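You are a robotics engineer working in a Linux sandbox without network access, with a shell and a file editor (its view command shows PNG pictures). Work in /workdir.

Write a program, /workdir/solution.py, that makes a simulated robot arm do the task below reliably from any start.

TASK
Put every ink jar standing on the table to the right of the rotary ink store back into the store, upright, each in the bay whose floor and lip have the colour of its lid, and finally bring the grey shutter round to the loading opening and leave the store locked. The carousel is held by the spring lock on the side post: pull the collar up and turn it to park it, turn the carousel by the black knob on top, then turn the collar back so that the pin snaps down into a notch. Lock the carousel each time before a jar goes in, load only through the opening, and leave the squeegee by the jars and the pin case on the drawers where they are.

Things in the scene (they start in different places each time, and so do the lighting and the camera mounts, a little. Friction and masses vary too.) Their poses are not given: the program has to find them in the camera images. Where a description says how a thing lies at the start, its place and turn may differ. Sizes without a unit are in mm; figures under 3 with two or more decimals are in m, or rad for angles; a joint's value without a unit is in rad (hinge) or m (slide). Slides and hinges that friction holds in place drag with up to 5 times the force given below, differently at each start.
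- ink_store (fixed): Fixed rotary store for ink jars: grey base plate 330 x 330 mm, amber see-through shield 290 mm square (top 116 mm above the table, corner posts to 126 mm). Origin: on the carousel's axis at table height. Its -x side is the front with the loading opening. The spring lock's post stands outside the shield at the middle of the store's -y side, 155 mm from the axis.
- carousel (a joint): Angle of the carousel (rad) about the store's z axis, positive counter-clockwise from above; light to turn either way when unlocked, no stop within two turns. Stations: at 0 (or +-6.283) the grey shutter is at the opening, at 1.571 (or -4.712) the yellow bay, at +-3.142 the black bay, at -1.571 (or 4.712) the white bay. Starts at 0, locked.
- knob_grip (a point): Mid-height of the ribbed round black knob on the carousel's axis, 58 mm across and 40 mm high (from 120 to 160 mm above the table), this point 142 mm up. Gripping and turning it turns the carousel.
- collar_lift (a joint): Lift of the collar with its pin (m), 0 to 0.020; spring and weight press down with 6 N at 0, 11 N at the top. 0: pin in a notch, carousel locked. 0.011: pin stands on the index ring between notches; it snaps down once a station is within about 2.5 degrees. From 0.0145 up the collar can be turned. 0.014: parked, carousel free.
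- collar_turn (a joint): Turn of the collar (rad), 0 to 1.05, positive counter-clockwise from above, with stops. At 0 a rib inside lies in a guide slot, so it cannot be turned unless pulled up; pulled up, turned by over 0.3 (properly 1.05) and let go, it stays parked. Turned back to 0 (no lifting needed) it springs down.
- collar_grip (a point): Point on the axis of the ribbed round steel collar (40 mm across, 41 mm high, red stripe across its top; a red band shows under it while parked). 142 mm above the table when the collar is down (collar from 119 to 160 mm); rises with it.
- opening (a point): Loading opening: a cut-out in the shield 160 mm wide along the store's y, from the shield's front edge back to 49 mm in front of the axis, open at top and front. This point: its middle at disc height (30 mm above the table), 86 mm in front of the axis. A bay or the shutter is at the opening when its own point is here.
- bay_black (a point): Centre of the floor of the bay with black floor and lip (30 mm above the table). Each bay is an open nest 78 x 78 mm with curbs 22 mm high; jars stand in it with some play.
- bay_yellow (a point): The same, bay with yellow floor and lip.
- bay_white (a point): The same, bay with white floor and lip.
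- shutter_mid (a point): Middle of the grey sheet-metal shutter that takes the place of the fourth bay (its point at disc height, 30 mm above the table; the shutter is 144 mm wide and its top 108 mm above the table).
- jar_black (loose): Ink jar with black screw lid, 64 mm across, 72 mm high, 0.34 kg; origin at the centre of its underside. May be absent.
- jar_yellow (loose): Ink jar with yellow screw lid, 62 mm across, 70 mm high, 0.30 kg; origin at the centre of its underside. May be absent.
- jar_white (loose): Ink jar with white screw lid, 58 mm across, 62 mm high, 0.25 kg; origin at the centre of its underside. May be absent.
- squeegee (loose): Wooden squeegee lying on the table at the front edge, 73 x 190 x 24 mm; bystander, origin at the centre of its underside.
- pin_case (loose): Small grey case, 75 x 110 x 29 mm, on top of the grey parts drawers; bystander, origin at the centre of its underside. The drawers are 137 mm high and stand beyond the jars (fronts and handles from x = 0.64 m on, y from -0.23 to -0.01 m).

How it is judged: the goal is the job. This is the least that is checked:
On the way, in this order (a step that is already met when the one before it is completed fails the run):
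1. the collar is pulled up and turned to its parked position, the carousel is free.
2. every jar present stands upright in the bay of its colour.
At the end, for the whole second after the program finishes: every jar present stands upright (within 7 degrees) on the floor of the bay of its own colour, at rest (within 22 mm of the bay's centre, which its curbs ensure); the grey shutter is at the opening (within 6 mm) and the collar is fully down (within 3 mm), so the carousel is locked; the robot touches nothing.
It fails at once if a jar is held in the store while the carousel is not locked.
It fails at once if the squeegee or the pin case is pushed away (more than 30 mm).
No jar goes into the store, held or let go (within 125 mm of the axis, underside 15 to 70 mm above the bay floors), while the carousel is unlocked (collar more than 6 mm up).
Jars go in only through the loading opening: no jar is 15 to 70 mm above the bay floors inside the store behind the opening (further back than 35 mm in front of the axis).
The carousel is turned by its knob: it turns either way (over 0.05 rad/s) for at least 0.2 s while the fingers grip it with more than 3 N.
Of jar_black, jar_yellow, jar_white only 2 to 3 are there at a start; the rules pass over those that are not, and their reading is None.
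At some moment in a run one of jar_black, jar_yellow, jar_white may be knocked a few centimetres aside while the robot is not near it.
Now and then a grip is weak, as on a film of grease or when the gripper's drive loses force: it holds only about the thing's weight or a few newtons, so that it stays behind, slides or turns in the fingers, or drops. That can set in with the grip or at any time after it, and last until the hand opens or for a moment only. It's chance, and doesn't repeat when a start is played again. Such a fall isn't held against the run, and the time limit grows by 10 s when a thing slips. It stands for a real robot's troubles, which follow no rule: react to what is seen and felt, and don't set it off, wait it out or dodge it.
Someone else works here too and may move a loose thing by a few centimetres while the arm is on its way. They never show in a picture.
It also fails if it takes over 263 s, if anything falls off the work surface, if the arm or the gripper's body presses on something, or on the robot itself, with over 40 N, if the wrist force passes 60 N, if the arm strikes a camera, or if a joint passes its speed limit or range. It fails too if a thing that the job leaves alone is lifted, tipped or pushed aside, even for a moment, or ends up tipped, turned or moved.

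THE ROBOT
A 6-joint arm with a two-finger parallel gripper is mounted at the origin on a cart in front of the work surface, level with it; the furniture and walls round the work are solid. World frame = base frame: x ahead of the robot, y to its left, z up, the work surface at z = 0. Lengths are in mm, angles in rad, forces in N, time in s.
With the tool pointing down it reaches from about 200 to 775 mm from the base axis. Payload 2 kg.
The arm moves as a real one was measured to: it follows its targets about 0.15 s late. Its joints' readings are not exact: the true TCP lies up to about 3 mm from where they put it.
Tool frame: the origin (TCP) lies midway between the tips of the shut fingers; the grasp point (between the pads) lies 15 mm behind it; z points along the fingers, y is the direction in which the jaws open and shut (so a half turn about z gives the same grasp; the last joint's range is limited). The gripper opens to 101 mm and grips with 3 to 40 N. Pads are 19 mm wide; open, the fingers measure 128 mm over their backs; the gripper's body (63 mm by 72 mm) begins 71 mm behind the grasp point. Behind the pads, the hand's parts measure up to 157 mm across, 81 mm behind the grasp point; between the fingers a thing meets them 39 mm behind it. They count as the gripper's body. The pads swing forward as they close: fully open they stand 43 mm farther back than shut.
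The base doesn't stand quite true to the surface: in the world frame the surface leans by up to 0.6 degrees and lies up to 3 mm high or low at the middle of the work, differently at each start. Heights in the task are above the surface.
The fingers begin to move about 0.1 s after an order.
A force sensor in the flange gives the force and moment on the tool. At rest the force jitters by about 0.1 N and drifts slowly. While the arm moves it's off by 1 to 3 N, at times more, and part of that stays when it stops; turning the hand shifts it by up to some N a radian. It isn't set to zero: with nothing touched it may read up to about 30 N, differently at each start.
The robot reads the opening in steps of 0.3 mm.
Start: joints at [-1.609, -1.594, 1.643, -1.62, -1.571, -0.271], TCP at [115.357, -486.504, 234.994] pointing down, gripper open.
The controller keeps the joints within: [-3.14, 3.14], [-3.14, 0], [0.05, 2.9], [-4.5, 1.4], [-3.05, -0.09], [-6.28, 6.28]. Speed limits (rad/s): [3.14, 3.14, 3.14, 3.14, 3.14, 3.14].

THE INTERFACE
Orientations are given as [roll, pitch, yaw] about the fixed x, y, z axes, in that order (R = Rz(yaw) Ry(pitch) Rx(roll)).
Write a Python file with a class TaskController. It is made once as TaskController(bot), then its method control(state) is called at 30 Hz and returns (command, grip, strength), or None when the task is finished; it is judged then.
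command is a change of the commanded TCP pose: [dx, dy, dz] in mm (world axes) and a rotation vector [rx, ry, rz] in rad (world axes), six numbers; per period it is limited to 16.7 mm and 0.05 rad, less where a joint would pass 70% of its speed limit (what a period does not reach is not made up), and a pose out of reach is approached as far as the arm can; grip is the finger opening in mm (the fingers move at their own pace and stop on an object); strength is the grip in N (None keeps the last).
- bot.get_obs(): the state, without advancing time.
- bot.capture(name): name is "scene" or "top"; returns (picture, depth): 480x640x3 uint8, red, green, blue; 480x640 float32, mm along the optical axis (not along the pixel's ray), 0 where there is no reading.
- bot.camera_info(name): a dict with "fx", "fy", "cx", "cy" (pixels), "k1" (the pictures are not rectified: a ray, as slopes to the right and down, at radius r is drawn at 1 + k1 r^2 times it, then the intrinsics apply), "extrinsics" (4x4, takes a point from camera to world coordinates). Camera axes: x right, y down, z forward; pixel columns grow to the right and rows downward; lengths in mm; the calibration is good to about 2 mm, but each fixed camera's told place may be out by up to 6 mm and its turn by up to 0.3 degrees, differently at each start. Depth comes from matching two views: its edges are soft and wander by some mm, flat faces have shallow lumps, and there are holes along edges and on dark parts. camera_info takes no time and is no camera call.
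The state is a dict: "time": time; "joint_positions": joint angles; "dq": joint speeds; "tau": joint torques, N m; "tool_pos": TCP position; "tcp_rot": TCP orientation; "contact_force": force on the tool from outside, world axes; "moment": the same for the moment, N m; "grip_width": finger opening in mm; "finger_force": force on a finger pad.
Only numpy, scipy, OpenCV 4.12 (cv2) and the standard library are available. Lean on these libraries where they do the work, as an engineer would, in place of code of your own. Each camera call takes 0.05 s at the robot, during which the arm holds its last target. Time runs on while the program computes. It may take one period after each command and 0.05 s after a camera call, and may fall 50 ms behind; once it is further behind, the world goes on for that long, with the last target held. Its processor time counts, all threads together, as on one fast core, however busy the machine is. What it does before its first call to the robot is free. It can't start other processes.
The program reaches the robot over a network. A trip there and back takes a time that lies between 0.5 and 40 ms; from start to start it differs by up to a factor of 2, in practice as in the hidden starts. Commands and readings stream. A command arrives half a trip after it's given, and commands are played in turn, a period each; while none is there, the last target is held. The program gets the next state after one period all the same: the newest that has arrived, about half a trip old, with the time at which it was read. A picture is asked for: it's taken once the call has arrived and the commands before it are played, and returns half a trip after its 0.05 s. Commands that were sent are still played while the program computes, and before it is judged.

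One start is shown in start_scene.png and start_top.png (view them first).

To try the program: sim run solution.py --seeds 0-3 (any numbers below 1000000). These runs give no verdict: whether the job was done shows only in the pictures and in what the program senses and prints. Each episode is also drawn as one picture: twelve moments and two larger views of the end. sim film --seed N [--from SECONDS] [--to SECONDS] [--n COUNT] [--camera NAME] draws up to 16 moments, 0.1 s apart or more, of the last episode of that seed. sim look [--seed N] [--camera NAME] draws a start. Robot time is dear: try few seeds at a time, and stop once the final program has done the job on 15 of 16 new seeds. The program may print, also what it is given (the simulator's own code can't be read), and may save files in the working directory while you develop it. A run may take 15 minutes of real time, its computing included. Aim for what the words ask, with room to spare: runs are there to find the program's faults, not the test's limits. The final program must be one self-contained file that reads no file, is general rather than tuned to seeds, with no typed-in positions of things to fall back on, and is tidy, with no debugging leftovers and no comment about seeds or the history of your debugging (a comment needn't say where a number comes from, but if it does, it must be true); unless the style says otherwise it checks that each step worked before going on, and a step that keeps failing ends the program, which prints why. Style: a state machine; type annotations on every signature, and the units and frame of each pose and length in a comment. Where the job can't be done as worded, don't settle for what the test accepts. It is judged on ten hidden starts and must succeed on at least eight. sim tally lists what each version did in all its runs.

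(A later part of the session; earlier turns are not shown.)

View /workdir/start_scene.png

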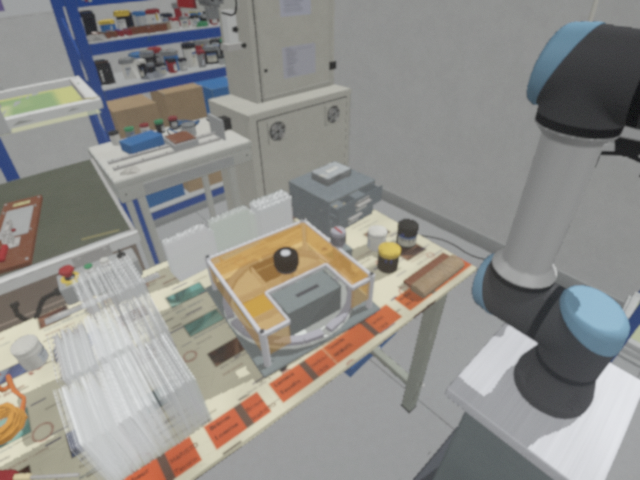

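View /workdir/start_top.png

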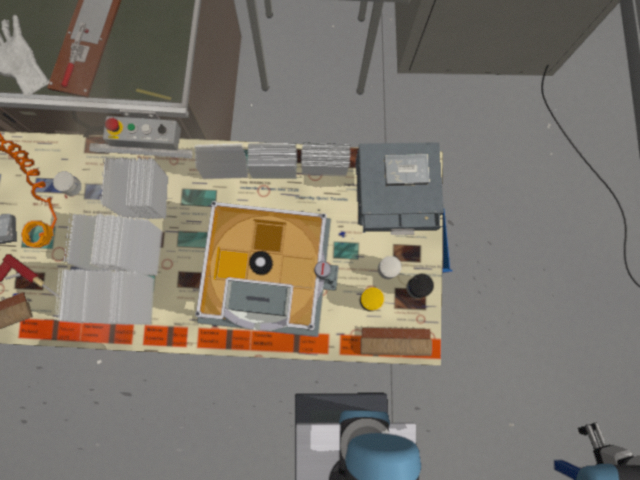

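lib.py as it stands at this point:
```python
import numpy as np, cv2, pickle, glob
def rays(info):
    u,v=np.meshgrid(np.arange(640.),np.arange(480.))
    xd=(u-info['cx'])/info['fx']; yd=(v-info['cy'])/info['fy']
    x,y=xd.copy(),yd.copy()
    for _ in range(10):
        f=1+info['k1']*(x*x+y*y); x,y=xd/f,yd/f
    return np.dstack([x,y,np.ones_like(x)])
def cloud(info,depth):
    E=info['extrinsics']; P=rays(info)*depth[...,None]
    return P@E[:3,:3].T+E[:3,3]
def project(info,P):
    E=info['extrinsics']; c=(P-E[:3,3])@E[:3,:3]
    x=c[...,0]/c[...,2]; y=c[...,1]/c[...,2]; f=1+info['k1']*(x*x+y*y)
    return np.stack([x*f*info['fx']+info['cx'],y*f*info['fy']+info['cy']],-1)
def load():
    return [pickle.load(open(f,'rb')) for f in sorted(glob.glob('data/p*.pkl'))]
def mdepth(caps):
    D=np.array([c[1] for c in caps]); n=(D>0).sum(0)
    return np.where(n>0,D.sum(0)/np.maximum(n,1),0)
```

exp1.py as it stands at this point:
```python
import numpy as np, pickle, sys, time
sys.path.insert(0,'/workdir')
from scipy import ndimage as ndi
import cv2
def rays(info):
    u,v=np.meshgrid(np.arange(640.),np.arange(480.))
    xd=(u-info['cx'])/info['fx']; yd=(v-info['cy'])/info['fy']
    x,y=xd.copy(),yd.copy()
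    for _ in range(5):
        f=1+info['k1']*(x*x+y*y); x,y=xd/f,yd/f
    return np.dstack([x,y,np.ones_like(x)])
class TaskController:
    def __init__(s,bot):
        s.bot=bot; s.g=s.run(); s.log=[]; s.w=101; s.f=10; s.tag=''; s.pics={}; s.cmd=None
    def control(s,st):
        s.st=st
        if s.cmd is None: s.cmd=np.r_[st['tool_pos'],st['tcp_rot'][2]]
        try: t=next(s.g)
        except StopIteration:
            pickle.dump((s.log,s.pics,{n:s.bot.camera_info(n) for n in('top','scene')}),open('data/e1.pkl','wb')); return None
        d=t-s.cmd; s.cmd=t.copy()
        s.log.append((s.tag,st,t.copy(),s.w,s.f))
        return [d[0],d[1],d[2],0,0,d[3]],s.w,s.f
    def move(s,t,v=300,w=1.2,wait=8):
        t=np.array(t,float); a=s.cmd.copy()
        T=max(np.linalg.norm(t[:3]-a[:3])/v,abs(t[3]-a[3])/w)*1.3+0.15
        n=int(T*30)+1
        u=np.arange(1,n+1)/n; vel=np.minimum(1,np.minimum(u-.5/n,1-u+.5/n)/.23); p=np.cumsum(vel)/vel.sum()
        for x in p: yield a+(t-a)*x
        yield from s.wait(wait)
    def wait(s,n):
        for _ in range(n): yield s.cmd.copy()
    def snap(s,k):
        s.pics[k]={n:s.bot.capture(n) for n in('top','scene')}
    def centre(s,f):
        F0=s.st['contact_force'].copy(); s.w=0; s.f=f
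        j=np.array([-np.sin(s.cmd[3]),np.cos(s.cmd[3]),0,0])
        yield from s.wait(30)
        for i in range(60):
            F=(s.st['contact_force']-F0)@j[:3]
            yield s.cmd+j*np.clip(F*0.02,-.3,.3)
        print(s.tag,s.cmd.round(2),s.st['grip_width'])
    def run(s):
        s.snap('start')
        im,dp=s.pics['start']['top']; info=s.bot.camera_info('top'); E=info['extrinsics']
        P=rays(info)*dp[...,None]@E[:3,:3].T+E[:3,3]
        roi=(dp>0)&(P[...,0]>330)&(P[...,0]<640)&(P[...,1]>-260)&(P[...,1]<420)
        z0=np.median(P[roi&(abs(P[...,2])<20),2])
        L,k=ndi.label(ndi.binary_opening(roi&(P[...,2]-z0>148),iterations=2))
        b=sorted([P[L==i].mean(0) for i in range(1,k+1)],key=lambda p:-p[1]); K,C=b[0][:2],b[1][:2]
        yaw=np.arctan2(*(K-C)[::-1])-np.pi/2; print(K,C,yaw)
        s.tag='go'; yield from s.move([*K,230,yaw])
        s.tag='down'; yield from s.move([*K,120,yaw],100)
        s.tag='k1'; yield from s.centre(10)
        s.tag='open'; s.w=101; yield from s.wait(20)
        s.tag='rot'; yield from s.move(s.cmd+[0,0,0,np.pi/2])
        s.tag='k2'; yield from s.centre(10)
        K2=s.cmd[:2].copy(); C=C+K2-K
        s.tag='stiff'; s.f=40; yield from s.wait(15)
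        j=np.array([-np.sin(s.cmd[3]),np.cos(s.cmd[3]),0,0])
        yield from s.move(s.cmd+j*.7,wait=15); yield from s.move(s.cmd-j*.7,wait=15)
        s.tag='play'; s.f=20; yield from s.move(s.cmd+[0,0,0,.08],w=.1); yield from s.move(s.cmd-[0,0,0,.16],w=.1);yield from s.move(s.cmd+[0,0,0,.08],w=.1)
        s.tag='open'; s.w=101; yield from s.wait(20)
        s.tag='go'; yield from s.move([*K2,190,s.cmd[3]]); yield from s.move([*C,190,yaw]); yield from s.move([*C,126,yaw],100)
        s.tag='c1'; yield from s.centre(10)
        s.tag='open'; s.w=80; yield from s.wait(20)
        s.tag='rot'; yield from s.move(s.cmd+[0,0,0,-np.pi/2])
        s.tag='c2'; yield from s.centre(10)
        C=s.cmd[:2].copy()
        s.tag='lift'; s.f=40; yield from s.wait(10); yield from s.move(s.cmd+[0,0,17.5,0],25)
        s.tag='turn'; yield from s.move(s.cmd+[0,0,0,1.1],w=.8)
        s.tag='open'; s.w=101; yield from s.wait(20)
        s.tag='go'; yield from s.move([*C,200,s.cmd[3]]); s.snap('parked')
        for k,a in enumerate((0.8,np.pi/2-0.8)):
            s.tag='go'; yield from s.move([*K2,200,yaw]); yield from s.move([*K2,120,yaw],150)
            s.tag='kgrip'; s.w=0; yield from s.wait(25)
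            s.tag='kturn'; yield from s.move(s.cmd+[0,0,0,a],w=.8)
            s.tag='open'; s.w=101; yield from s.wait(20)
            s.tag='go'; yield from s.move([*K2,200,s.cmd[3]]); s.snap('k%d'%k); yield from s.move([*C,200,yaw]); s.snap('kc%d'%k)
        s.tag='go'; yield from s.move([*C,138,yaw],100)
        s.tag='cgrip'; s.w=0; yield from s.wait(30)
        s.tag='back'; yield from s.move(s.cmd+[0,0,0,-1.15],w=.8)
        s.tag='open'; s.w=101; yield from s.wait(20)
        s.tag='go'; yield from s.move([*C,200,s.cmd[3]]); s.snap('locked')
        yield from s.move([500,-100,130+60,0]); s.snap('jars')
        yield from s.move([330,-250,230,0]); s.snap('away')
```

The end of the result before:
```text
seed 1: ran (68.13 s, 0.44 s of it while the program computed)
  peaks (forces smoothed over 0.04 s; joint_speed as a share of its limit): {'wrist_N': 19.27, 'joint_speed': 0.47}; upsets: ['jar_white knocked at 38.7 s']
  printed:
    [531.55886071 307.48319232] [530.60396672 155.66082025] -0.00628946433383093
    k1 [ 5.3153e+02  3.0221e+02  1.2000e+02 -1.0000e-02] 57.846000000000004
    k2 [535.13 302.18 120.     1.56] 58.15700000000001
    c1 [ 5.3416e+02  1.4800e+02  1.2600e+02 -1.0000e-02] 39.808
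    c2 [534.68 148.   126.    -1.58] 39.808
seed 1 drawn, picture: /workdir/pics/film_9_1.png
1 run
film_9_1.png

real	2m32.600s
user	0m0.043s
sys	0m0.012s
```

```bash
cd /workdir; cat > plot.py <<'E'
import numpy as np, cv2, pickle, sys
def plot(log,fn,t0=0,t1=1e9):
    log=[l for l in log if t0<=l[1]['time']<=t1]
    t=np.array([l[1]['time'] for l in log]); g=lambda k:np.array([l[1][k] for l in log])
    F=g('contact_force'); M=g('moment'); cmd=np.array([l[2] for l in log])
    rows=[('F',F-F[0]),('M',M-M[0]),('w',np.c_[g('grip_width'),g('finger_force')]),('z',np.c_[g('tool_pos')[:,2],cmd[:,2]]),('err',np.clip(g('tool_pos')-cmd[:,:3],-3,3))]
    W=1900;h=220; im=np.full((h*len(rows),W,3),255,np.uint8); X=(60+(t-t[0])/(t[-1]-t[0])*(W-70)).astype(int)
    last=None;k=0
    for x,l,tt in zip(X,log,t):
        if l[0]!=last:
            last=l[0]; k+=1; cv2.line(im,(x,0),(x,im.shape[0]),(220,220,220)); cv2.putText(im,'%s %.0f'%(last,tt),(x,12+12*(k%3)),0,.38,(0,0,0))
    for r,(n,Y) in enumerate(rows):
        lo,hi=Y.min(),Y.max()+1e-6
        for v in np.linspace(lo,hi,5):
            y=int(r*h+h-10-(v-lo)/(hi-lo)*(h-30)); cv2.line(im,(55,y),(W,y),(235,235,235)); cv2.putText(im,'%s %.1f'%(n,v) if n!='M' else 'M%.2f'%v,(0,y),0,.35,(0,0,0))
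        for c in range(Y.shape[1]):
            y=(r*h+h-10-(Y[:,c]-lo)/(hi-lo)*(h-30)).astype(int)
            cv2.polylines(im,[np.c_[X,y].astype(np.int32)],False,[(0,0,255),(0,160,0),(255,0,0)][c])
    cv2.imwrite(fn,im)
if __name__=='__main__':
    plot(pickle.load(open(sys.argv[1],'rb'))[0],sys.argv[2],*map(float,sys.argv[3:]))
E
python3 plot.py data/e1.pkl o1.png 0 33;python3 plot.py data/e1.pkl o2.png 30 70
cat > v3.py <<'E'
from lib import *
log,pics,info=pickle.load(open('data/e1.pkl','rb'))
T=[]
for k in ['parked','k0','kc0','kc1','locked','jars']:
    T.append(np.vstack([cv2.resize(pics[k]['top'][0][160:370,170:470,::-1],None,fx=2,fy=2),cv2.resize(pics[k]['scene'][0][160:370,170:470,::-1],None,fx=2,fy=2)]))
cv2.imwrite('o3.png',np.vstack([np.hstack(T[:3]),np.hstack(T[3:])]))
E
python3 v3.py
```

View /workdir/o1.png

View /workdir/o2.png

View /workdir/o3.png

View /workdir/pics/film_9_1.png

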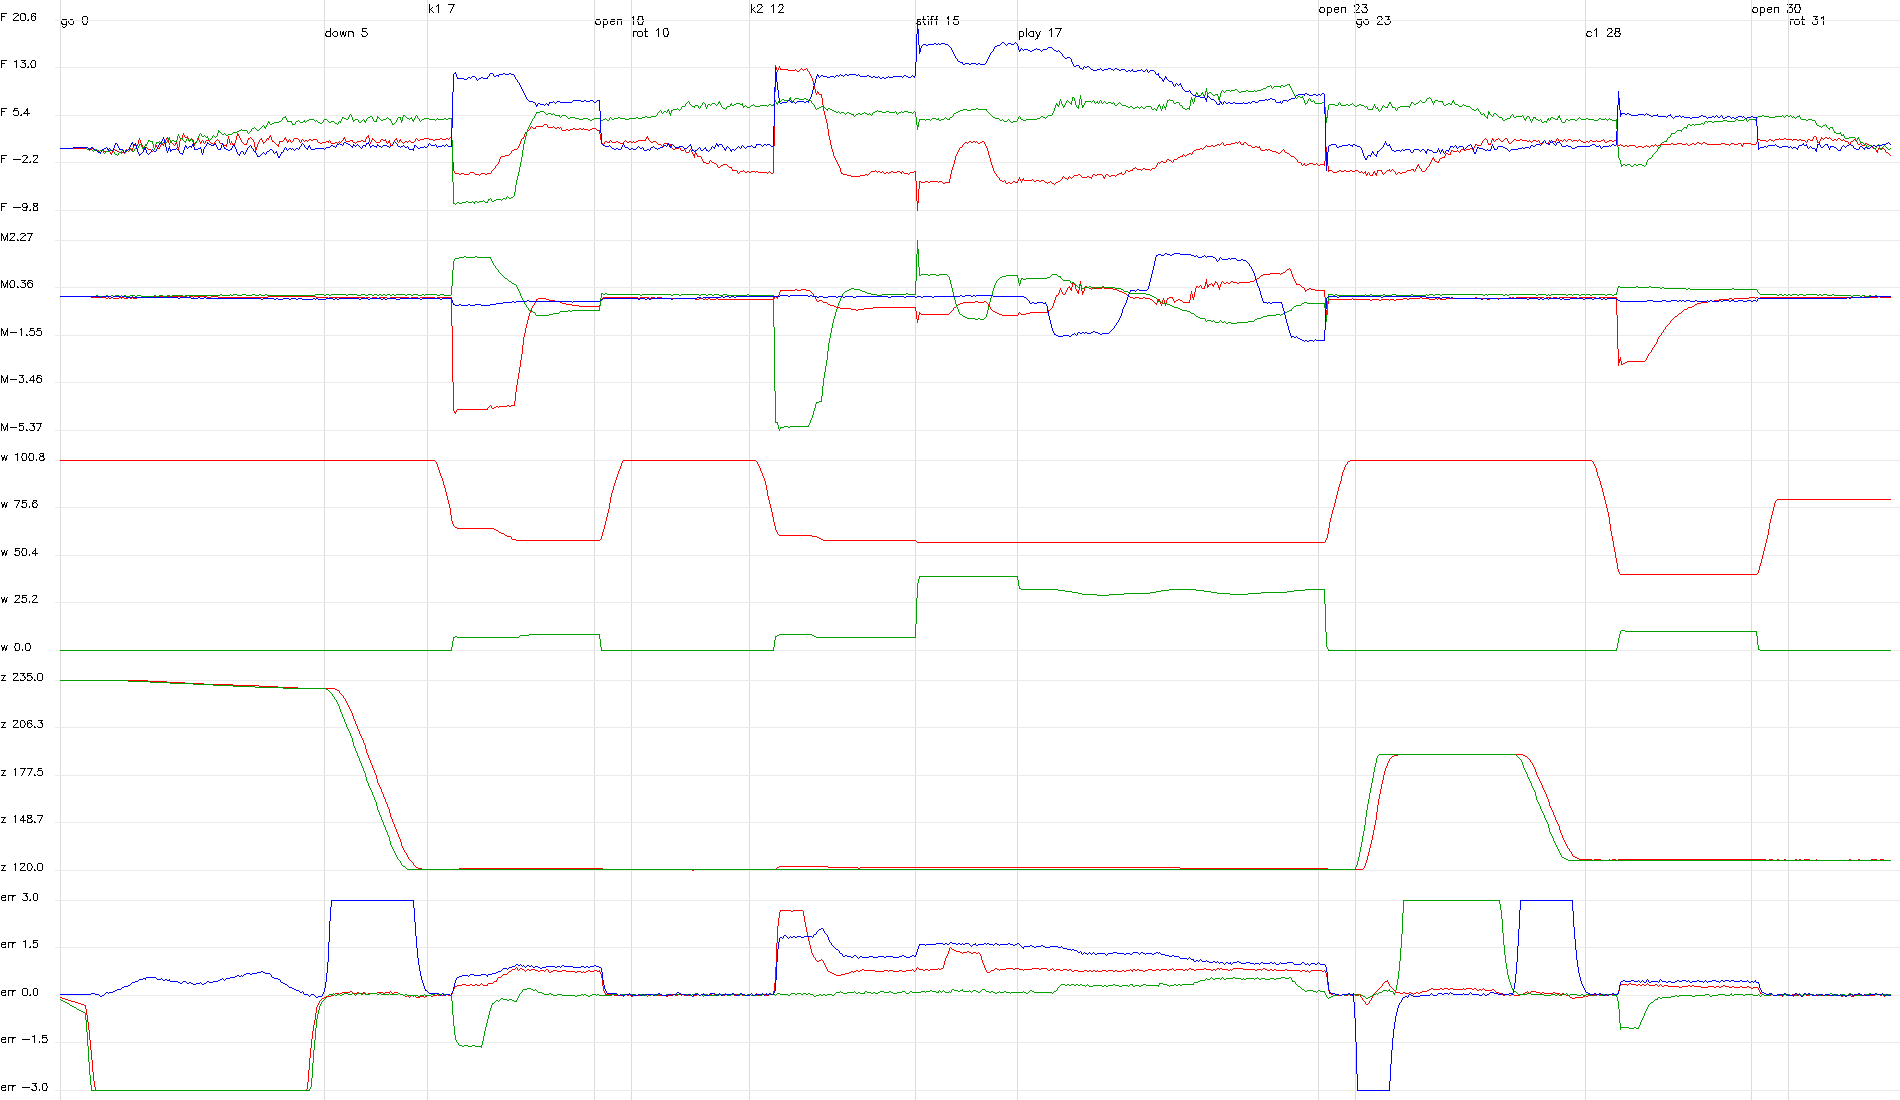

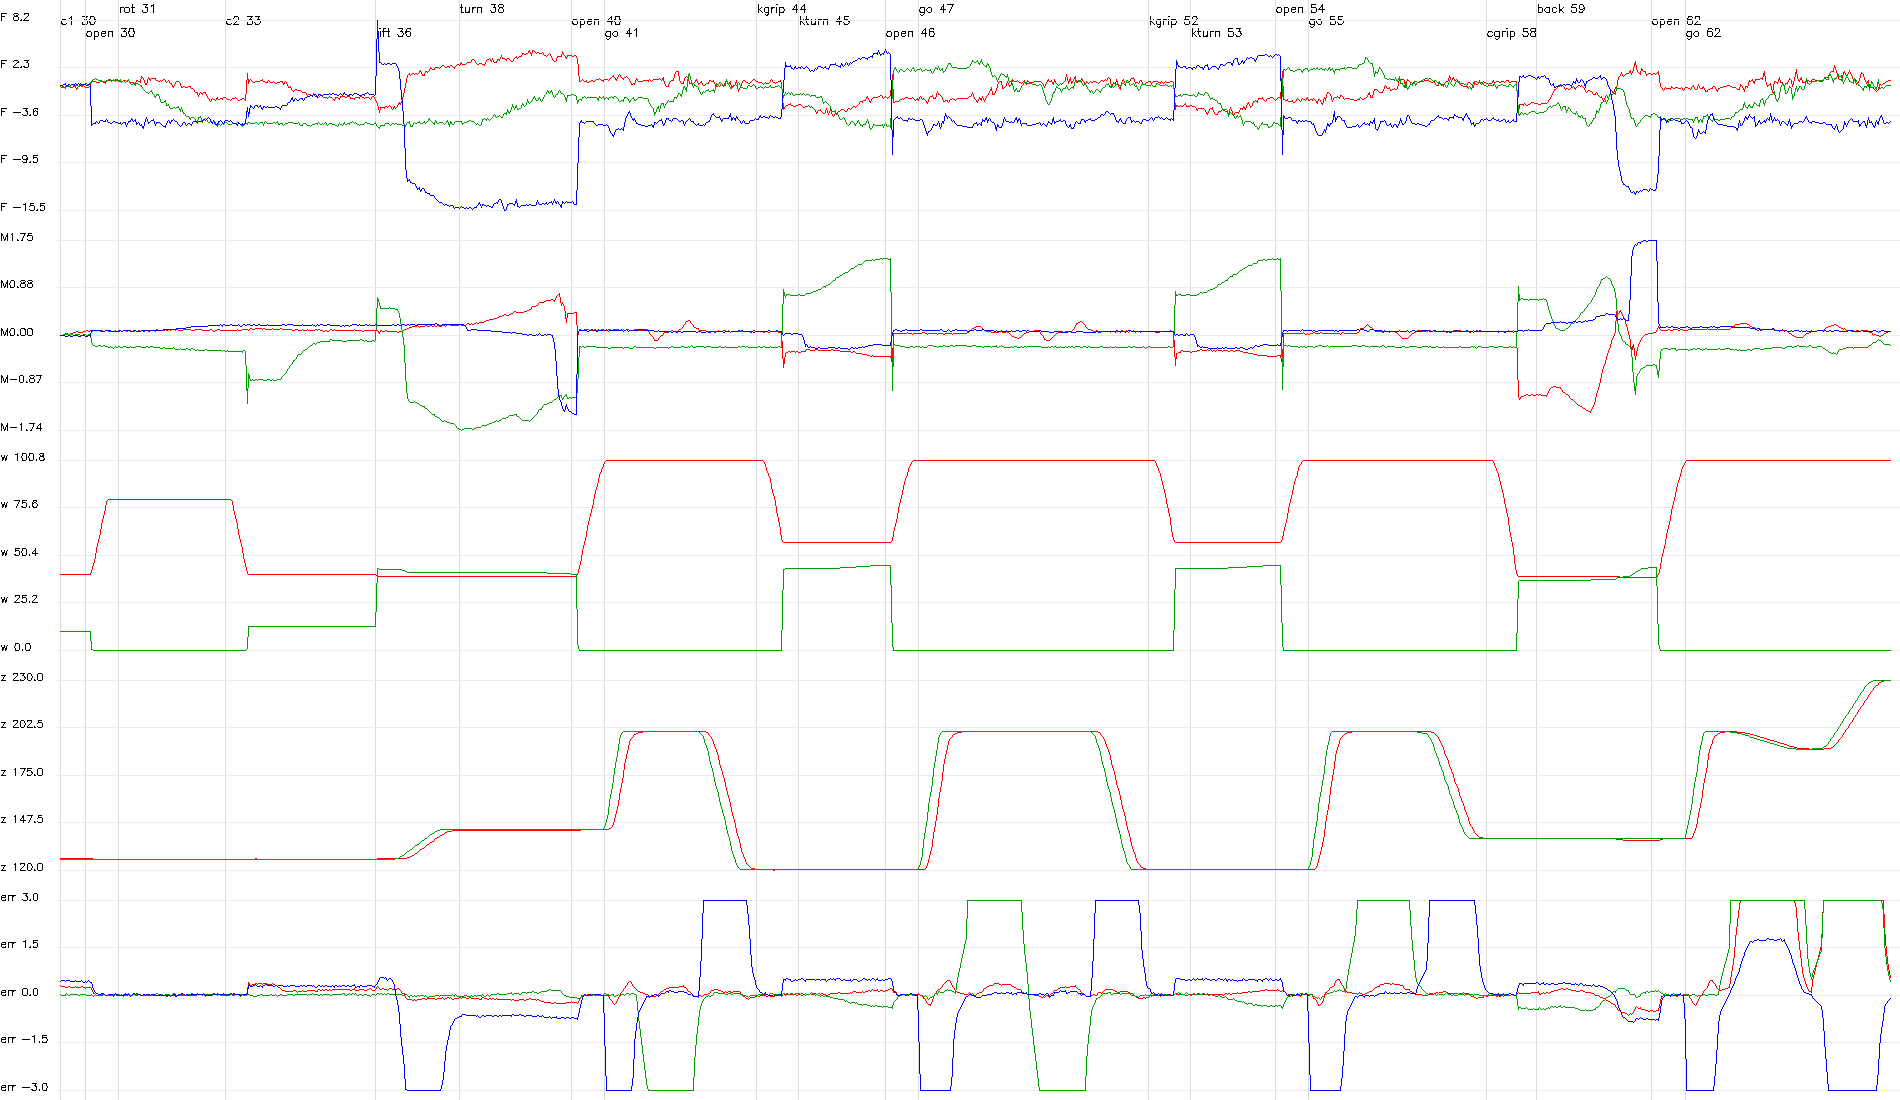

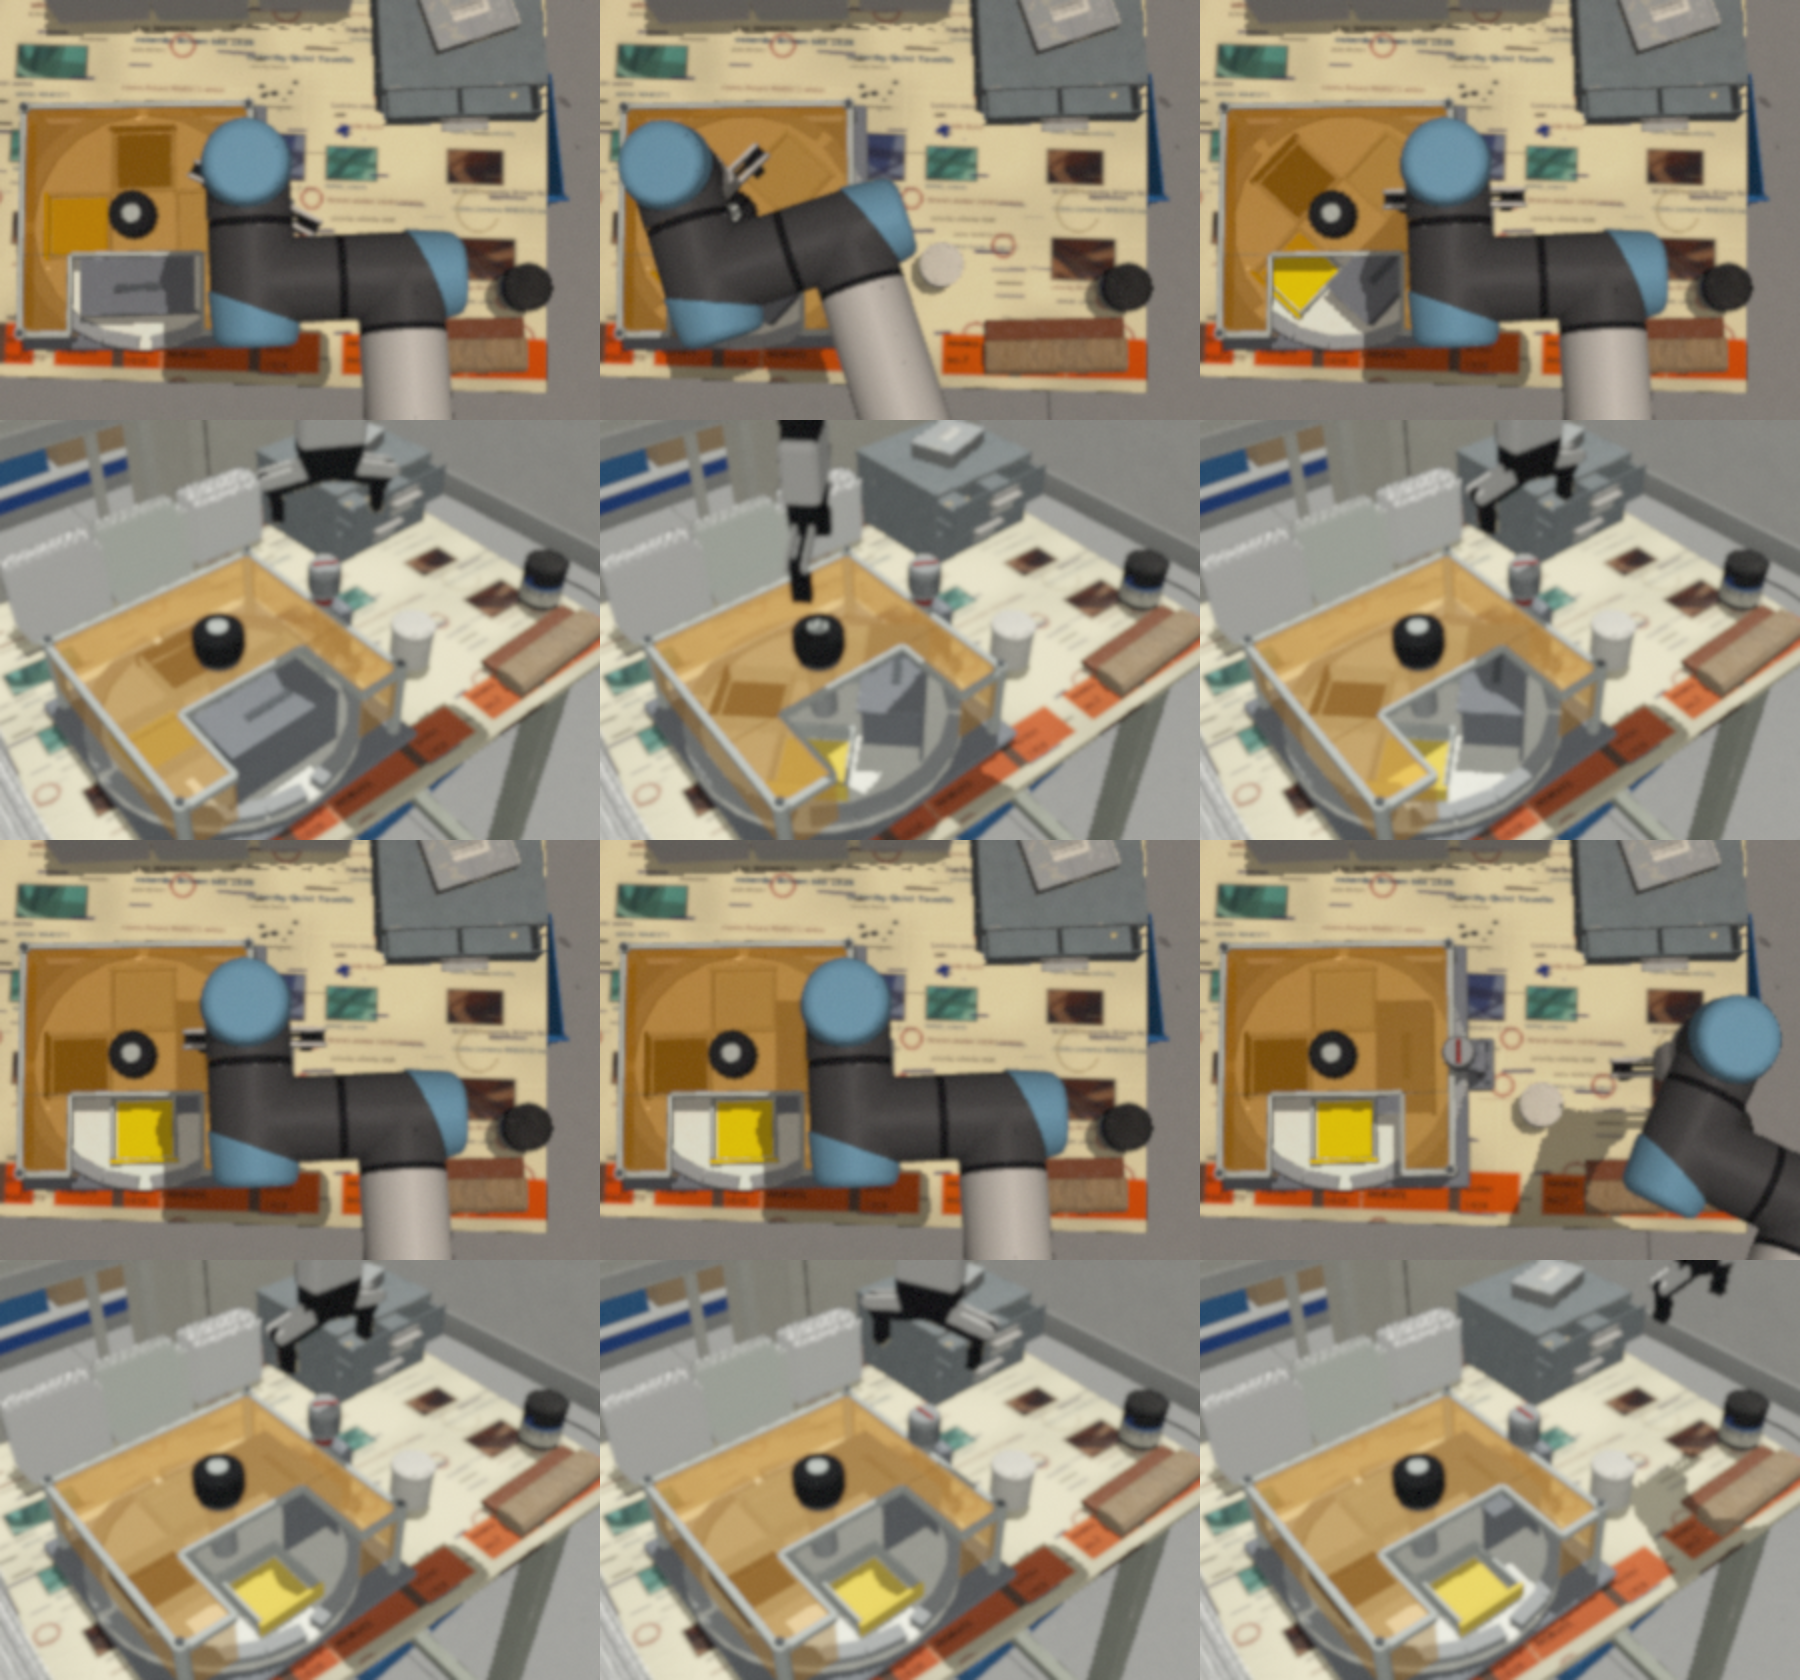

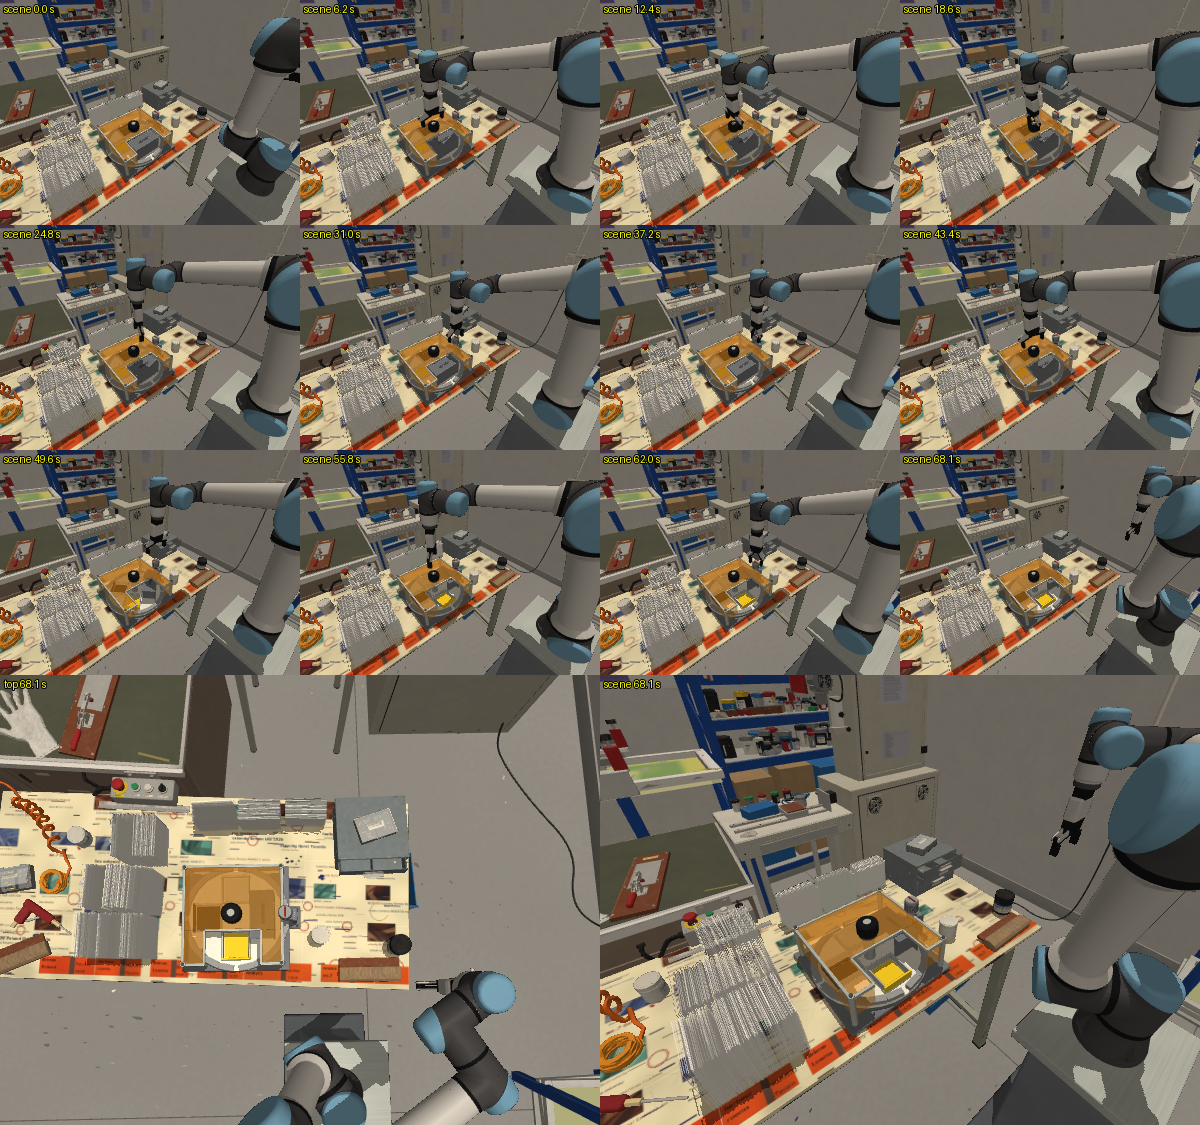

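```bash
cd /workdir; cat > v4.py <<'E'
from lib import *
from scipy import ndimage as ndi
log,pics,info=pickle.load(open('data/e1.pkl','rb'))
def H_of(n,dp):
    P=cloud(info[n],dp); m=(dp>0)&(abs(P[...,2])<20)&(P[...,0]>330)&(P[...,0]<780)&(P[...,1]>-220)&(P[...,1]<500)
    Q=P[m]; A=np.c_[Q[:,0]-500,Q[:,1]-100,np.ones(len(Q))]; w=np.ones(len(Q),bool)
    for t in (10,6,4,4,4):
        c=np.linalg.lstsq(A[w],Q[w,2],rcond=None)[0]; w=abs(A@c-Q[:,2])<t
    P[...,2]-=(c[0]*(P[...,0]-500)+c[1]*(P[...,1]-100)+c[2]); P[dp==0]=-999
    return P
# profile through the store
im=np.full((1000,1800,3),255,np.uint8)
for n,col in(('top',(0,0,255)),('scene',(255,0,0))):
    P=H_of(n,pics['start'][n][1]); K=P[(P[...,2]>152)&(np.hypot(P[...,0]-533,P[...,1]-305)<45)].mean(0); print(n,K)
    for k in('jars','away'):
        P=H_of(n,pics[k][n][1]); s=abs(P[...,1]-K[1])<15
        for p in P[s]: cv2.circle(im,(int((p[0]-K[0]+200)*4.5),int(950-p[2]*4.5)),1,col,-1)
for x in range(-200,200,20): cv2.line(im,(int((x+200)*4.5),0),(int((x+200)*4.5),1000),(200,200,200)); cv2.putText(im,str(x),(int((x+200)*4.5),990),0,.5,(0,0,0))
for z in range(0,200,10): cv2.line(im,(0,int(950-z*4.5)),(1800,int(950-z*4.5)),(200,200,200)); cv2.putText(im,str(z),(0,int(950-z*4.5)),0,.5,(0,0,0))
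cv2.imwrite('o1.png',im)
for k in pics:
    P=H_of('scene',pics[k]['scene'][1]); s=(np.hypot(P[...,0]-535,P[...,1]-156)<25)&(P[...,2]>140)&(P[...,2]<190)
    print(k,s.sum(),np.percentile(P[s,2],[50,70,80,90]).round(1))
T=[cv2.resize(pics[k]['scene'][0][195:285,305:465,::-1],None,fx=6,fy=6,interpolation=cv2.INTER_CUBIC) for k in('parked','locked')]
d=load()
T+=[cv2.resize(np.mean([c[0] for c in d[i]['scene']],0).astype(np.uint8)[195:285,305:465,::-1],None,fx=6,fy=6,interpolation=cv2.INTER_CUBIC) for i in(6,7)]
cv2.imwrite('o2.png',np.vstack([np.hstack(T[:2]),np.hstack(T[2:])]))
# depth centroid against colour centroid, yellow lids
for dd in d:
    info={n:dd[n+'_info'] for n in('top','scene')}
    im=dd['top'][0][0].astype(float); P=H_of('top',mdepth(dd['top'][:2]))
    yel=(np.minimum(im[...,0],im[...,1])-im[...,2])
    m=ndi.binary_opening((P[...,2]>55)&(P[...,2]<85)&(yel>90)&(P[...,1]<120),iterations=2)
    if m.sum()<100: continue
    big=ndi.binary_dilation(m,iterations=5); c=np.array(ndi.center_of_mass(big&(yel>0.7*np.median(yel[m]))))
    print([((np.array(ndi.center_of_mass(ndi.binary_fill_holes(big&(P[...,2]>t))))-c)*2.6).round(1) for t in(35,50,58)])
E
python3 v4.py
```

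View /workdir/o1.png

View /workdir/o2.png

```text
top [531.56738558 305.80363207 159.61453382]
scene [533.95675716 307.07273053 159.19108279]
start 157 [155.  158.2 159.  159.8]
parked 220 [164.3 169.9 171.6 172.9]
k0 222 [164.2 170.6 172.3 173.1]
kc0 213 [163.9 170.6 172.3 173.6]
k1 223 [164.5 170.2 172.1 173.2]
kc1 237 [163.3 170.1 172.8 174. ]
locked 171 [154.9 158.4 159.1 160. ]
jars 157 [155.6 157.6 158.3 158.9]
away 150 [154.5 156.5 157.1 158. ]
[array([0.1, 1.9]), array([-0.2,  1.7]), array([-0.2,  1.6])]
[array([ 2.5, -4.1]), array([ 3.4, -3. ]), array([ 3.3, -3. ])]
[array([2.4, 0.3]), array([2. , 0.6]), array([1.5, 1.2])]
[array([ 2.6, -4.7]), array([ 3.1, -4. ]), array([ 3.2, -3.1])]
[array([1.5, 0. ]), array([ 1.1, -0.5]), array([ 0.9, -0.4])]
[array([ 3.1, -1.4]), array([ 2.6, -1.2]), array([ 2.6, -1.6])]
[array([ 2.1, -0.2]), array([ 1.7, -0.5]), array([ 1.9, -0.7])]
```

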